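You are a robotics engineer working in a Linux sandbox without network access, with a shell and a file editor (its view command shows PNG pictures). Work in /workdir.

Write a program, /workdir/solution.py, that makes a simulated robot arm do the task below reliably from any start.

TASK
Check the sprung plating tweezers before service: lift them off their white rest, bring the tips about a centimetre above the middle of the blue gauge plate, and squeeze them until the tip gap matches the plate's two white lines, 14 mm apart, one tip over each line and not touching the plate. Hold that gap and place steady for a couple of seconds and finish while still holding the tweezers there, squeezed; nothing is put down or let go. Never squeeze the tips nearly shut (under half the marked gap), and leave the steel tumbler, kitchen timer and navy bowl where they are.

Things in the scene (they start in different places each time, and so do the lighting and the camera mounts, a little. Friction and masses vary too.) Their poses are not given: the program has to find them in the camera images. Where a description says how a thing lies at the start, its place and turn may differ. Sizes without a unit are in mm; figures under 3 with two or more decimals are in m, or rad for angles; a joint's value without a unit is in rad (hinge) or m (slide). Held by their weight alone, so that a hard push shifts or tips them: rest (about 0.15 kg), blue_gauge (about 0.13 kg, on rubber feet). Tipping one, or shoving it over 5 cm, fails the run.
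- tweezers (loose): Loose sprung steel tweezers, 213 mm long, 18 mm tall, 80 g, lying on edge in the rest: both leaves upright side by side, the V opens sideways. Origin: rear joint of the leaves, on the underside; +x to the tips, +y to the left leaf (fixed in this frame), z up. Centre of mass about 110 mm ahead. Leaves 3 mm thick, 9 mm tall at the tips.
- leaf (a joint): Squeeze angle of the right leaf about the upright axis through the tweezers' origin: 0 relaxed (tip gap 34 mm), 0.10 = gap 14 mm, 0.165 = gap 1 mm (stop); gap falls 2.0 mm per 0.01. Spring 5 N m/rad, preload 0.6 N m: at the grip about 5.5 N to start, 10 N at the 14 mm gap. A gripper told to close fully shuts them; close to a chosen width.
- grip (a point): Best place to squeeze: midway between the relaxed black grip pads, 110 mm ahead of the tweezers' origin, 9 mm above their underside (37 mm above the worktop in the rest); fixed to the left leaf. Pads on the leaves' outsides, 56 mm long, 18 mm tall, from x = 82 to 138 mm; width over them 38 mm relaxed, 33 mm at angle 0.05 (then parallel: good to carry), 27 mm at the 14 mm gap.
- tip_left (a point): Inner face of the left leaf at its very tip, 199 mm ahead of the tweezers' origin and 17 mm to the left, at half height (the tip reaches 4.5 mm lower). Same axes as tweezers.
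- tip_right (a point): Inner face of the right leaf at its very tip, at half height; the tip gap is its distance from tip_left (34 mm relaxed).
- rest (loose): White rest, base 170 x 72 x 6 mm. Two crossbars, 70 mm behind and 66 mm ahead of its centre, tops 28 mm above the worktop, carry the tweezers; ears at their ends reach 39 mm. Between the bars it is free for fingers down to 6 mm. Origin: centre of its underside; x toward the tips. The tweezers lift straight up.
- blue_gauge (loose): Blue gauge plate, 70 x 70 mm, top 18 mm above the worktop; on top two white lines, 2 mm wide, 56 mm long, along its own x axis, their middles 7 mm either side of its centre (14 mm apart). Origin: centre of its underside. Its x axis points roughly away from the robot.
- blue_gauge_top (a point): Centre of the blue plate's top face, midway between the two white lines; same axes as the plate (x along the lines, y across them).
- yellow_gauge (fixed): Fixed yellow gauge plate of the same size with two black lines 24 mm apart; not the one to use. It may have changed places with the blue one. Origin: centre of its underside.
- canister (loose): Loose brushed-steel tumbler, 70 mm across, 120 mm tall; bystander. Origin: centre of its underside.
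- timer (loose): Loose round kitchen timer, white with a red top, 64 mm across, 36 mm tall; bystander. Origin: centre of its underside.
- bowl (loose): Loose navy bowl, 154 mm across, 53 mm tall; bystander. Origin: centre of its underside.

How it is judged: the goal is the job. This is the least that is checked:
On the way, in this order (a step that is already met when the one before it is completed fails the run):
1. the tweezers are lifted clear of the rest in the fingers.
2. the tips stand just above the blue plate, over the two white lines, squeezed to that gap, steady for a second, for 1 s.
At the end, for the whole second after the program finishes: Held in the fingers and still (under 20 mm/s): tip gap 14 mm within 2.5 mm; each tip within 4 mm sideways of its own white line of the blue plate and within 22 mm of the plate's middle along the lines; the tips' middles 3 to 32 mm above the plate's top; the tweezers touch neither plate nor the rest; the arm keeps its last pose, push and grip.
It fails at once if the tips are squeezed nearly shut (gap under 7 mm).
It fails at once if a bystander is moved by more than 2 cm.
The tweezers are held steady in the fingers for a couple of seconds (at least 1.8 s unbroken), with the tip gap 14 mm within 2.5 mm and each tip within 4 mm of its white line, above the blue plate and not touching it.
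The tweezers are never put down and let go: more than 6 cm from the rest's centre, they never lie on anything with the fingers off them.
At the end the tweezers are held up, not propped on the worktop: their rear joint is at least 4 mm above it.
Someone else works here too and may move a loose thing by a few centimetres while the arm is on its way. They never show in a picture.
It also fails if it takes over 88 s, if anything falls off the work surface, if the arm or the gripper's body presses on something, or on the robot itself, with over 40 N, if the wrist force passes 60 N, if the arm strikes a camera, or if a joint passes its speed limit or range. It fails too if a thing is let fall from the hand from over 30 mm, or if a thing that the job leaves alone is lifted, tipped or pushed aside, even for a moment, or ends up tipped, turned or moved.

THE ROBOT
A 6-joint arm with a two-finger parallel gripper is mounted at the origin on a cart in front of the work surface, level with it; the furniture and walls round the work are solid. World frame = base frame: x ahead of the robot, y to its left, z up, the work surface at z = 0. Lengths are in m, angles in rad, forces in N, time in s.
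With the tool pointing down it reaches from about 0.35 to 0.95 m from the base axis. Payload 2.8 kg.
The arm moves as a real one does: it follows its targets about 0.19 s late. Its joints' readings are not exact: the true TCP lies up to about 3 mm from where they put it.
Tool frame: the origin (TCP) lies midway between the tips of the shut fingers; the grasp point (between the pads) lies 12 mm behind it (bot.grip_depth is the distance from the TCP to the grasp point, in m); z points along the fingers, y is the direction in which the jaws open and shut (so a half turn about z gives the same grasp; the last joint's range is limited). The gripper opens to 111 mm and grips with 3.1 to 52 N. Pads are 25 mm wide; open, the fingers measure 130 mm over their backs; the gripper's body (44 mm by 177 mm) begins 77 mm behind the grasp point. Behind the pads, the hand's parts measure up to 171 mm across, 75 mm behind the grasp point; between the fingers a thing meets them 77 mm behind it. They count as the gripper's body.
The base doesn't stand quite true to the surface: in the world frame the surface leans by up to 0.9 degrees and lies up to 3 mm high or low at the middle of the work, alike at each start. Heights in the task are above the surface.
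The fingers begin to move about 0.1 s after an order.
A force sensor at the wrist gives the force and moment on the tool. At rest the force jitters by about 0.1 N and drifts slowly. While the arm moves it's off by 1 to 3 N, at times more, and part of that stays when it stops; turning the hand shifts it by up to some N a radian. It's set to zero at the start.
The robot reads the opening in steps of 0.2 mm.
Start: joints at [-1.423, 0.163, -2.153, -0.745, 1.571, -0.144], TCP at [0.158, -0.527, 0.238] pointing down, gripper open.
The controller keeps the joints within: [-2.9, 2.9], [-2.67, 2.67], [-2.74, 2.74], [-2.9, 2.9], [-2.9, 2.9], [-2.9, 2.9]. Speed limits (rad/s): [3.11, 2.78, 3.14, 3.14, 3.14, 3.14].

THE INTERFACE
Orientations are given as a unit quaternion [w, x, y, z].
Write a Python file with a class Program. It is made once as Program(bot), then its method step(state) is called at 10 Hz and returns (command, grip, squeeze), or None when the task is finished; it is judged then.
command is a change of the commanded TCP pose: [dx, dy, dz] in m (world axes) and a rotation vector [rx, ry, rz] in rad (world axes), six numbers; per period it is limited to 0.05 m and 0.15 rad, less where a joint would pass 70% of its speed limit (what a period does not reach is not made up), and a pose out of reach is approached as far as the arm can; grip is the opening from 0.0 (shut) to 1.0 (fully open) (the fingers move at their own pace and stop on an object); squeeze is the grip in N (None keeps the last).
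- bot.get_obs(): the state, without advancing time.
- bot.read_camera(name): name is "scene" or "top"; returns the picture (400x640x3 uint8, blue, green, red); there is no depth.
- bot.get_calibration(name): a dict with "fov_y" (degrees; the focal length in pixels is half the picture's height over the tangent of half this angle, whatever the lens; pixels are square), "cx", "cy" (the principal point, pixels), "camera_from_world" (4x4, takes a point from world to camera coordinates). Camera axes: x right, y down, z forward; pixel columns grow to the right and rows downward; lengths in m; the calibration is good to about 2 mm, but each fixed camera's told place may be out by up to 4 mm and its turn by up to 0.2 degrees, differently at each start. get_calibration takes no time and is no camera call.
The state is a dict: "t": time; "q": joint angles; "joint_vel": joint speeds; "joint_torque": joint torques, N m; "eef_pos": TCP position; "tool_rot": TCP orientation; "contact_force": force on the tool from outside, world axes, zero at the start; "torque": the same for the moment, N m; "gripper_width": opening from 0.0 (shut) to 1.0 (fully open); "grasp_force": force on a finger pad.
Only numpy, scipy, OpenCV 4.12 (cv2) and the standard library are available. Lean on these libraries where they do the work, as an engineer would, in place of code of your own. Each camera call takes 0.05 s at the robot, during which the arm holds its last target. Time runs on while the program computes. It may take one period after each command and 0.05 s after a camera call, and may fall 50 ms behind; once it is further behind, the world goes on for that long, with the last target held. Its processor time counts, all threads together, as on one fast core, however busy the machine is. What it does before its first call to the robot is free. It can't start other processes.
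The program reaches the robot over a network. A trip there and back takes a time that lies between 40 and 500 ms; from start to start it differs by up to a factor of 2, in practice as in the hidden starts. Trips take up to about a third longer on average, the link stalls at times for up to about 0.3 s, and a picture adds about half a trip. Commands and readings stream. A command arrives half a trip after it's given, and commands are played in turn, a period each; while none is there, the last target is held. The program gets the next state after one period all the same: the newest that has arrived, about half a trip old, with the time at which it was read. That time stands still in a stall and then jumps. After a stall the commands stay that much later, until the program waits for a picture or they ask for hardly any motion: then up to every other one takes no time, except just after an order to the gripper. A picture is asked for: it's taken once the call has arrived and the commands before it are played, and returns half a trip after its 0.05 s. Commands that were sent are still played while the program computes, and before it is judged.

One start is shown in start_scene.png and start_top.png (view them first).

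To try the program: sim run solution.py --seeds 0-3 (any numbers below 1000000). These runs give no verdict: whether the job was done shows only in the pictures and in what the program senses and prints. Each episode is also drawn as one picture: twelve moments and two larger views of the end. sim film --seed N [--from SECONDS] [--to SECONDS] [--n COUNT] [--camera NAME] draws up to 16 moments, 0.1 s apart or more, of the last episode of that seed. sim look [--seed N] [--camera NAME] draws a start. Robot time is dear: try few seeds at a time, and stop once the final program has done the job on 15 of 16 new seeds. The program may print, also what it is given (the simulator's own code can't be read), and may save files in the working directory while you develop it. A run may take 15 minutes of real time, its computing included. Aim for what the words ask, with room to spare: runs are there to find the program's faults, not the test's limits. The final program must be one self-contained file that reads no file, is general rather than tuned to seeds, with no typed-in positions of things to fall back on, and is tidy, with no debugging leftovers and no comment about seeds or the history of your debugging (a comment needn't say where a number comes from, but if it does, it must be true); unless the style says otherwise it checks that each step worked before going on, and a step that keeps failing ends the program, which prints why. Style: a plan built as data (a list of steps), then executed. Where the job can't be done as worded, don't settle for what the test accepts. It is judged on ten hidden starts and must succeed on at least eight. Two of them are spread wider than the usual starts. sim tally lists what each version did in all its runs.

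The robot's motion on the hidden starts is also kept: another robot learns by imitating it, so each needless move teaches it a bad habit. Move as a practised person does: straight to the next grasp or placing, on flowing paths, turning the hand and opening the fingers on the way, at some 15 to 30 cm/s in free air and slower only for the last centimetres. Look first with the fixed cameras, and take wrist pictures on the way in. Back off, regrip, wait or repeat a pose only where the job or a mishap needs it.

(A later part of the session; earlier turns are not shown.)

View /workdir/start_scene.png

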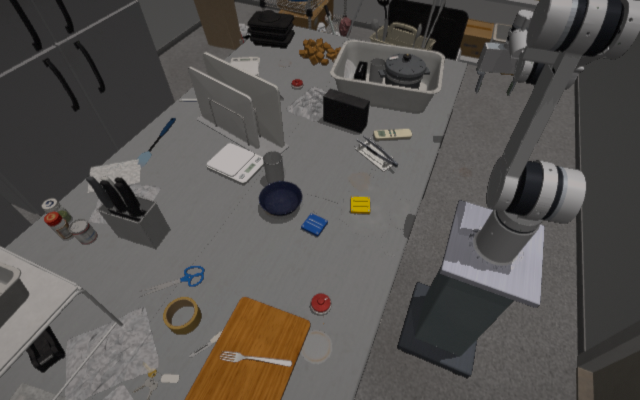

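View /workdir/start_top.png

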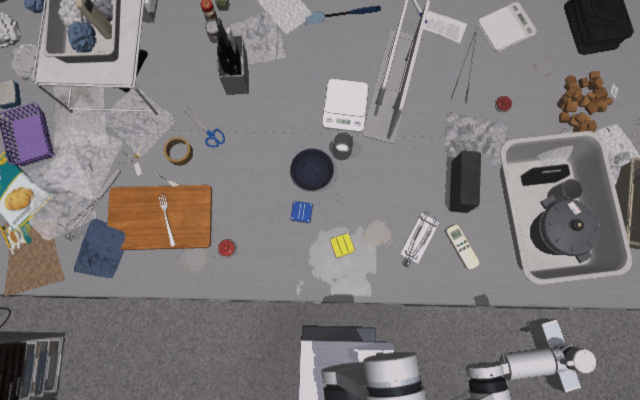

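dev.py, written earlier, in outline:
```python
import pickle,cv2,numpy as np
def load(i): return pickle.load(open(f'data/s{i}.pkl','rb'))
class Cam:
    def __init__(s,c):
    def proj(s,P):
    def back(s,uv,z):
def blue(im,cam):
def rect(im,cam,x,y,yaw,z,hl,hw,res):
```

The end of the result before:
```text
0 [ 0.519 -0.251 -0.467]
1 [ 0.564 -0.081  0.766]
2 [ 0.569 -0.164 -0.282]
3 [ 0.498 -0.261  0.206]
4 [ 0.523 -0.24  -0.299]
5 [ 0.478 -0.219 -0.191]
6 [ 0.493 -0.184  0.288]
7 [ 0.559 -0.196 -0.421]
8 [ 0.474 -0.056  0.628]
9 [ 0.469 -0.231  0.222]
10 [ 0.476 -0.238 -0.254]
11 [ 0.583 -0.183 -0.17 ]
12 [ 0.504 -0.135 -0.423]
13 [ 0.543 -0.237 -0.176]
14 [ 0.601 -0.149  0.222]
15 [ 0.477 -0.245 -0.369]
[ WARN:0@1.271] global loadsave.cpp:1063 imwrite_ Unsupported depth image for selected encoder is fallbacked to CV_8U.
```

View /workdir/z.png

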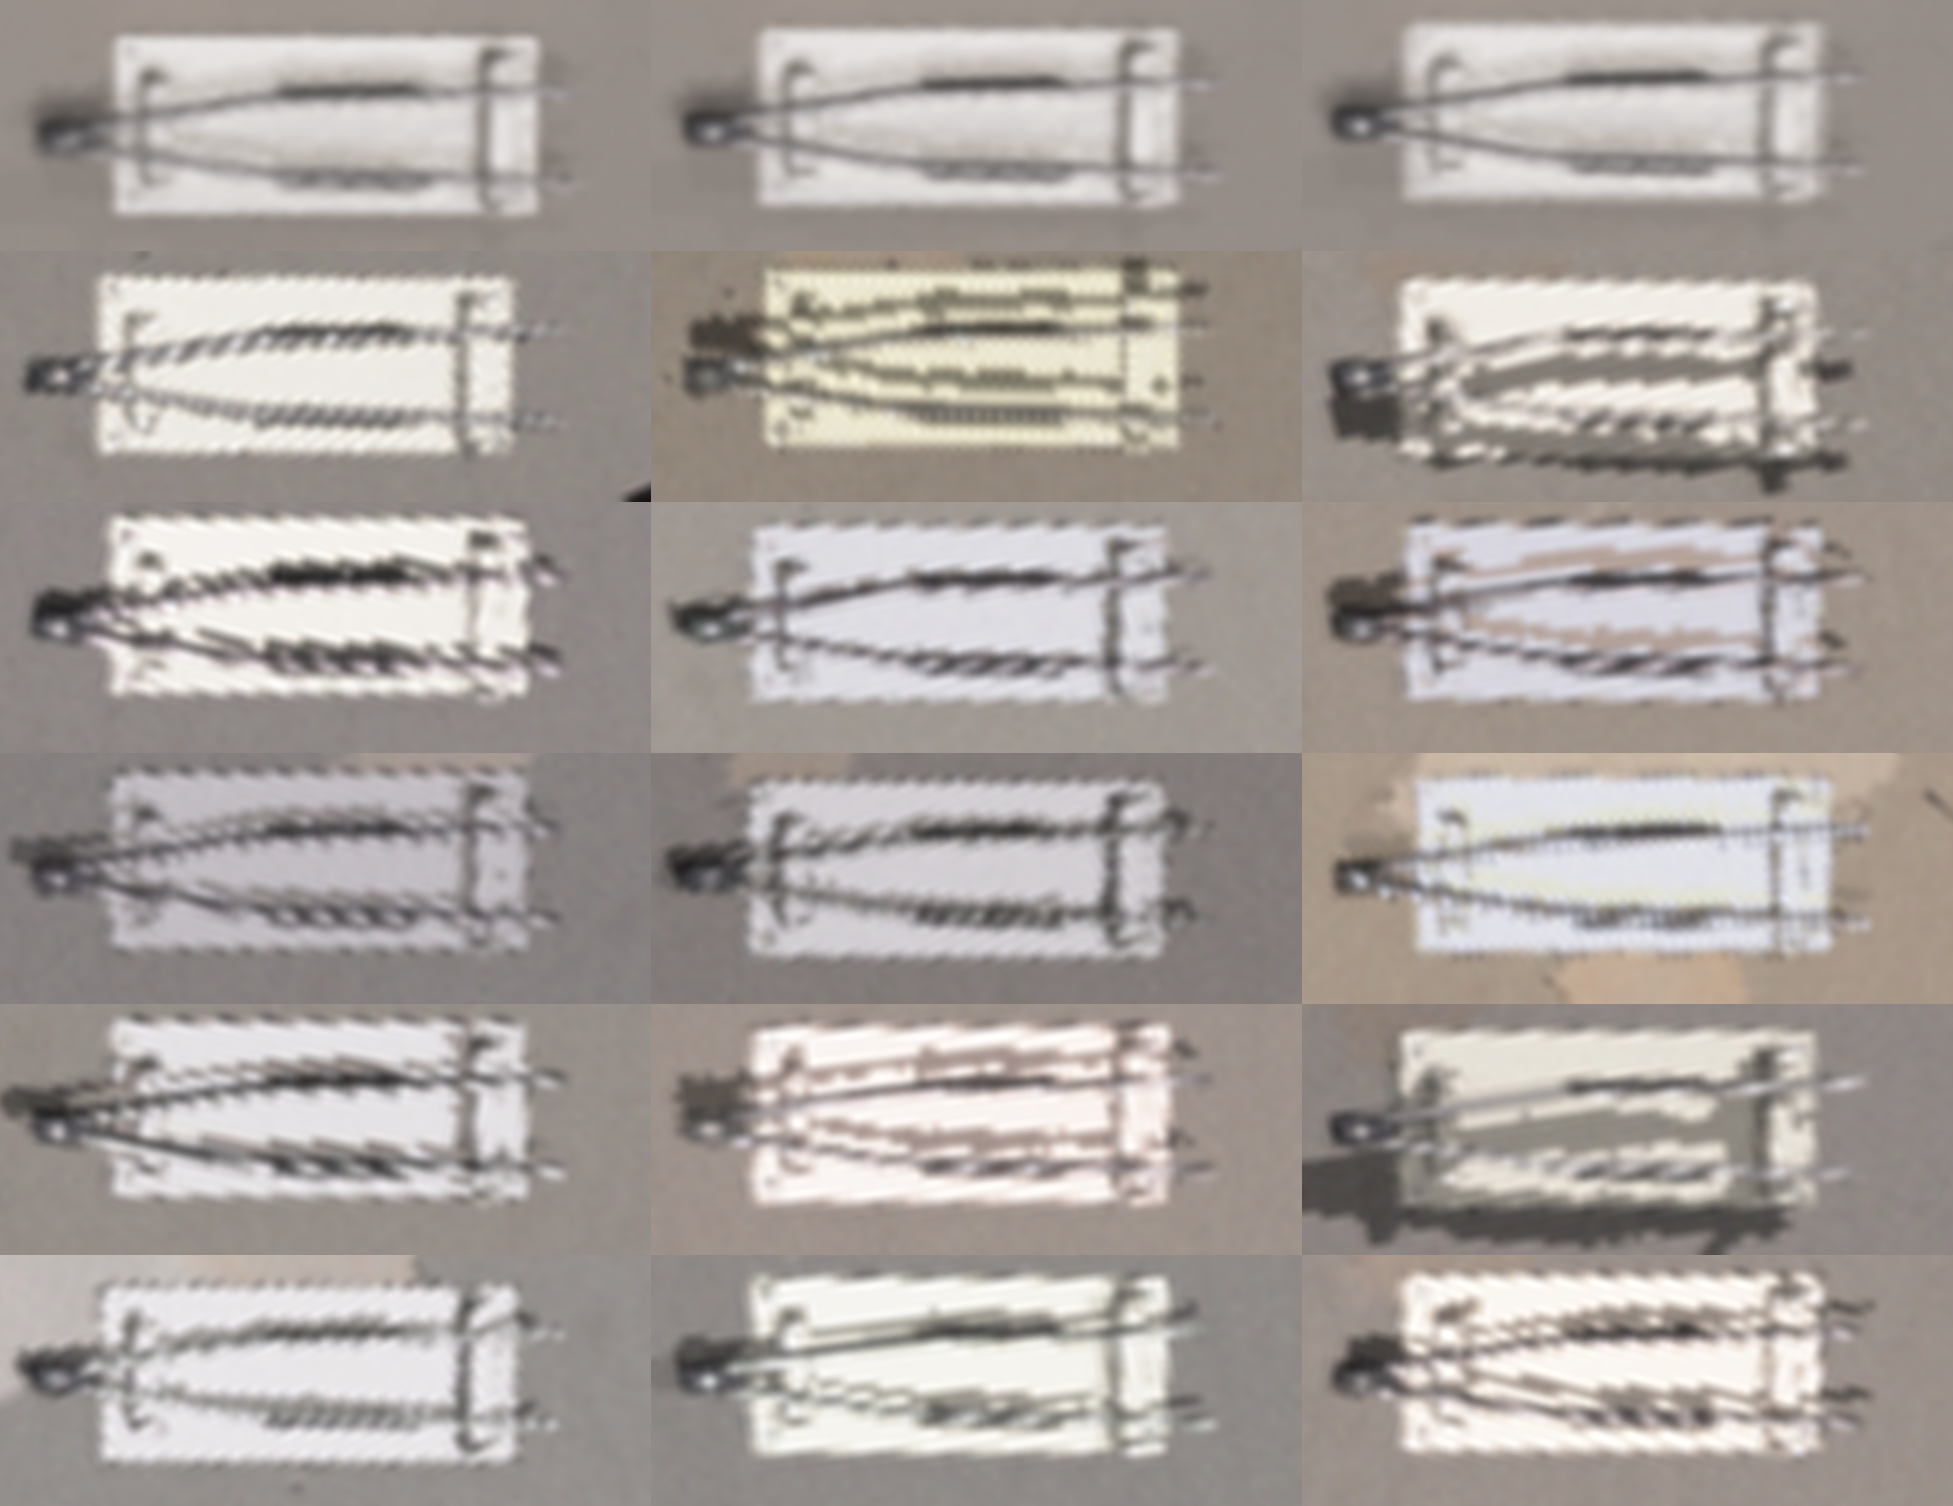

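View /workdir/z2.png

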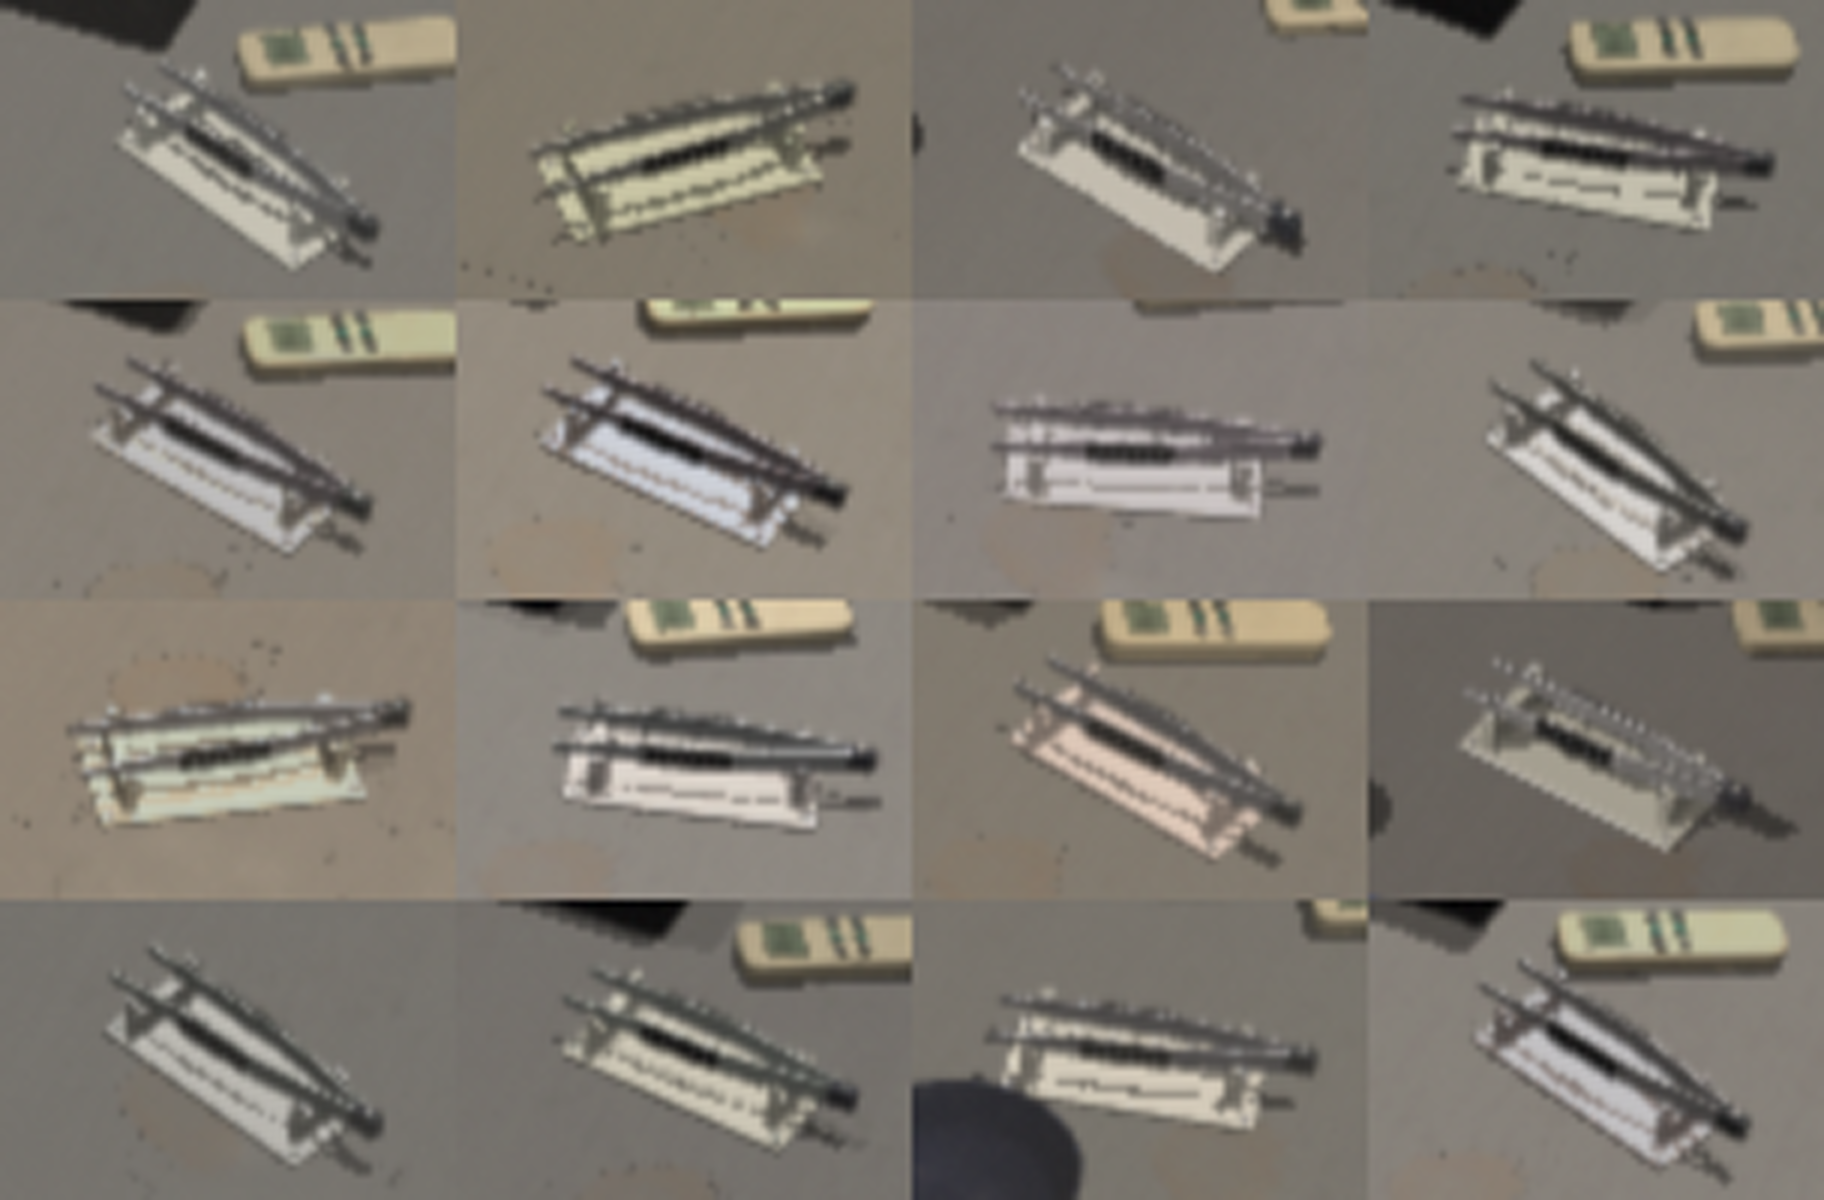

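```bash
cd /workdir; cat > exp_body.py <<'E'
from scipy.spatial.transform import Rotation as Ro
def tool(yaw,tilt=0,roll=0): return Ro.from_euler('ZYX',[yaw,-tilt,np.pi+roll])
class Program:
    def __init__(s,bot):
        s.bot=bot;s.log=[];s.pics=[];s.g=s.run();s.grip=1.;s.cal={n:bot.get_calibration(n) for n in('top','scene')}
    def step(s,st):
        s.st=st;s.log.append(dict(st,grip=s.grip))
        c=next(s.g,None)
        if c is None:
            pickle.dump(dict(log=s.log,pics=s.pics,cal=s.cal),open('/workdir/data/exp.pkl','wb'));return None
        return c,s.grip,25.
    def move(s,p,R,T,w=None):
        p0,R0,g0=s.p,s.R,s.grip;n=int(T*10);rv=(R*R0.inv()).as_rotvec()
        for k in range(1,n+1):
            a=k/n;a=a*a*(3-2*a);pn=p0+(np.array(p)-p0)*a;Rn=Ro.from_rotvec(rv*a)*R0
            if w: s.grip=g0+(w/.111-g0)*a
            c=np.r_[pn-s.p,(Rn*s.R.inv()).as_rotvec()];s.p,s.R=pn,Rn;yield c
    def snap(s,name,pic=True):
        for k in range(10): yield np.zeros(6)
        st=s.st;print(name,round(st['t'],2),((st['eef_pos']-s.p)*1e3).round(2),'w',round(s.grip*111,2),round(st['gripper_width']*111,2),round(st['grasp_force'],2),st['contact_force'].round(2),st['torque'].round(3),st['q'].round(2))
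        if pic:s.pics.append(dict(name=name,st=st,**{n:s.bot.read_camera(n) for n in s.cal}))
    def run(s):
        s.p=s.st['eef_pos'];s.R=Ro.from_quat(s.st['tool_rot'],scalar_first=True)
        yield from s.snap('start');cam=Cam(s.cal['top']);im=s.pics[0]['top']
        x,y,a=coarse(im,cam);_,b=blue(im,cam);x+=.005*np.cos(a);y+=.005*np.sin(a)
        yield from s.move([x,y,.12],tool(a),2.5,.07);yield from s.snap('hover')
        yield from s.move([x,y,.025],tool(a),1.2);yield from s.snap('down')
        for w in(.05,.044,.041,.039,.037,.035,.033):
            yield from s.move(s.p,s.R,.4,w);yield from s.snap('close',w==.033)
        yield from s.move([x,y,.12],tool(a),1.2);yield from s.snap('up')
        a=-.3;g=b-.089*np.array([np.cos(a),np.sin(a),0])
        yield from s.move([g[0],g[1],.07],tool(a),2.5);yield from s.snap('over')
        yield from s.move([g[0],g[1],.023],tool(a),1);yield from s.snap('low')
        for w in(.032,.031,.030,.029,.028,.027):
            yield from s.move(s.p,s.R,.2,w);yield from s.snap('sq',w==.027)
        yield from s.move([g[0],g[1],.3],tool(a),1.5)
        yield from s.move([.33,.62,.70],tool(1.2,.9),4);yield from s.snap('near')
        yield from s.move([.30,.66,.80],tool(1.2,1.2),2);yield from s.snap('near')
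        yield from s.move([.30,.66,.80],tool(1.2,1.2)*Ro.from_rotvec([0,0,1.5]),2);yield from s.snap('near')
        yield from s.move([.33,.62,.72],tool(.3,0),4);yield from s.snap('near')
E
cat dev.py exp_body.py > exp.py; sim run exp.py --seeds 9; ls pics
```

```text
seed 9: ran (63.38 s, 0.06 s of it while the program computed)
  peaks (forces smoothed over 0.04 s; joint_speed as a share of its limit): {'wrist_N': 1.73, 'joint_speed': 0.54}; upsets: ['blue_gauge was moved 22 mm at 26.1 s']
  printed:
    start 0.84 [-0.03  0.02 -0.04] w 111.0 110.98 0.0 [ 0.12  0.01 -0.03] [ 0.009 -0.001  0.008] [-1.42  0.16 -2.15 -0.74  1.57 -0.14]
    hover 5.46 [-0.07 -0.54  0.68] w 70.0 70.08 0.0 [ 0.01 -0.3  -0.22] [ 0.005 -0.006  0.013] [-0.6   0.42 -2.34 -1.19  1.57 -0.83]
    down 8.77 [-0.34 -0.    0.63] w 70.0 70.08 0.0 [-0.59  0.48 -0.15] [ 0.003 -0.008  0.002] [-0.6   0.73 -2.35 -1.51  1.57 -0.83]
    close 11.22 [ 0.1  -0.51  0.54] w 50.0 49.96 0.0 [-0.2   0.33 -0.46] [ 0.01  -0.008 -0.014] [-0.6   0.73 -2.34 -1.51  1.57 -0.83]
    close 12.63 [ 0.13 -0.5   0.54] w 44.0 43.99 0.0 [-0.21  0.05 -0.49] [-0.006 -0.     0.008] [-0.6   0.73 -2.34 -1.51  1.57 -0.83]
    close 14.03 [ 0.12 -0.51  0.55] w 41.0 40.9 0.0 [-0.04  0.14 -0.35] [ 0.008 -0.003 -0.001] [-0.6   0.73 -2.34 -1.51  1.57 -0.83]
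    close 15.43 [ 0.1  -0.52  0.54] w 39.0 38.91 0.09 [-0.15 -0.19 -0.16] [-0.036 -0.016 -0.011] [-0.6   0.73 -2.34 -1.51  1.57 -0.83]
    close 16.83 [ 0.08 -0.49  0.52] w 37.0 37.14 5.33 [-0.18  0.11 -0.28] [ 0.004 -0.007 -0.013] [-0.6   0.73 -2.34 -1.51  1.57 -0.83]
    close 18.22 [ 0.11 -0.55  0.56] w 35.0 35.15 6.0 [-0.12  0.21 -0.18] [-0.015 -0.019  0.004] [-0.6   0.73 -2.34 -1.51  1.57 -0.83]
    close 19.63 [ 0.11 -0.56  0.55] w 33.0 33.16 6.85 [-0.35  0.09 -0.25] [ 0.004 -0.007 -0.013] [-0.6   0.73 -2.34 -1.51  1.57 -0.83]
    up 22.92 [-0.13 -0.33  0.14] w 33.0 33.16 6.77 [-0.64  0.5  -1.32] [-0.003 -0.013 -0.014] [-0.6   0.42 -2.34 -1.19  1.57 -0.83]
    over 27.48 [ 0.13 -0.58  0.8 ] w 33.0 33.16 6.77 [-0.   -0.12 -0.55] [0.013 0.005 0.009] [ 0.33  0.66 -2.08 -1.17  1.57  0.63]
    low 30.58 [ 0.28 -0.33  1.14] w 33.0 33.16 6.77 [-0.17  0.11 -0.84] [-0.002 -0.01  -0.001] [ 0.33  0.78 -2.07 -1.29  1.57  0.63]
    sq 32.88 [-0.1  -0.46  0.21] w 32.0 32.28 7.5 [ 0.01  0.31 -0.96] [-0.011 -0.001  0.009] [ 0.33  0.79 -2.07 -1.29  1.57  0.63]
    sq 34.08 [-0.08 -0.47  0.21] w 31.0 31.17 8.18 [-0.33  0.44 -0.76] [-0.002 -0.015 -0.019] [ 0.33  0.79 -2.07 -1.29  1.57  0.63]
    sq 35.27 [-0.1  -0.45  0.22] w 30.0 30.29 8.7 [-0.19  0.12 -0.71] [ 0.    -0.003  0.012] [ 0.33  0.79 -2.07 -1.29  1.57  0.63]
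    sq 36.45 [-0.08 -0.45  0.22] w 29.0 29.18 9.15 [-0.23  0.09 -0.68] [-0.006 -0.029 -0.022] [ 0.33  0.79 -2.07 -1.29  1.57  0.63]
    sq 37.67 [-0.1  -0.47  0.2 ] w 28.0 28.3 9.6 [-0.18  0.48 -0.6 ] [0.006 0.005 0.009] [ 0.33  0.79 -2.07 -1.29  1.57  0.63]
    sq 38.88 [-0.09 -0.45  0.22] w 27.0 27.19 10.03 [-0.19  0.29 -0.93] [-0.01  -0.001 -0.02 ] [ 0.33  0.79 -2.07 -1.29  1.57  0.63]
    near 46.52 [ 0.05 -0.47  0.61] w 27.0 27.19 10.01 [-0.28 -0.13 -1.01] [-0.61   0.211  0.001] [ 0.89  0.07 -1.61 -0.98  1.81 -0.2 ]
    near 50.62 [-0.05 -0.6   0.85] w 27.0 27.19 10.01 [-0.6  -0.23 -0.95] [-0.715  0.27   0.004] [ 0.96  0.17 -1.47 -1.27  1.79 -0.09]
    near 54.73 [-0.04  0.05  0.65] w 27.0 27.19 10.03 [-0.14 -0.17 -0.81] [-0.716  0.265 -0.005] [ 0.97  0.17 -1.47 -1.27  1.79  1.41]
    near 60.81 [ -9.51 -17.   -26.02] w 27.0 27.19 10.03 [-0.35  0.1  -0.81] [-0.028 -0.006 -0.007] [ 0.96  0.63 -0.    0.91  1.58  0.67]
seed 9 drawn, picture: /workdir/pics/film_17_9.png
1 run
film_17_9.png
look_1.png
```

View /workdir/pics/film_17_9.png

```bash
cd /workdir; cp data/exp.pkl data/exp9.pkl; python3 - <<'E'
from dev import *
d=pickle.load(open('data/exp9.pkl','rb'));T=[];N=[]
for p in d['pics'][1:]:
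    if p['name']=='near':N.append(p['scene']);continue
    for n in('top','scene'):
        c=Cam(d['cal'][n]);T.append(cv2.getRectSubPix(p[n],(101,101),tuple(c.proj(p['st']['eef_pos']+[0,0,.01]).round())))
T+=[T[0]*0]*2
cv2.imwrite('z.png',cv2.resize(np.vstack([np.hstack(T[k*4:k*4+4]) for k in range(4)]),None,fx=4.8,fy=4.8,interpolation=cv2.INTER_CUBIC))
cv2.imwrite('z2.png',cv2.resize(np.vstack([np.hstack(N[:2]),np.hstack(N[2:])]),None,fx=1.5,fy=1.5,interpolation=cv2.INTER_CUBIC))
E
```

View /workdir/z.png

View /workdir/z2.png

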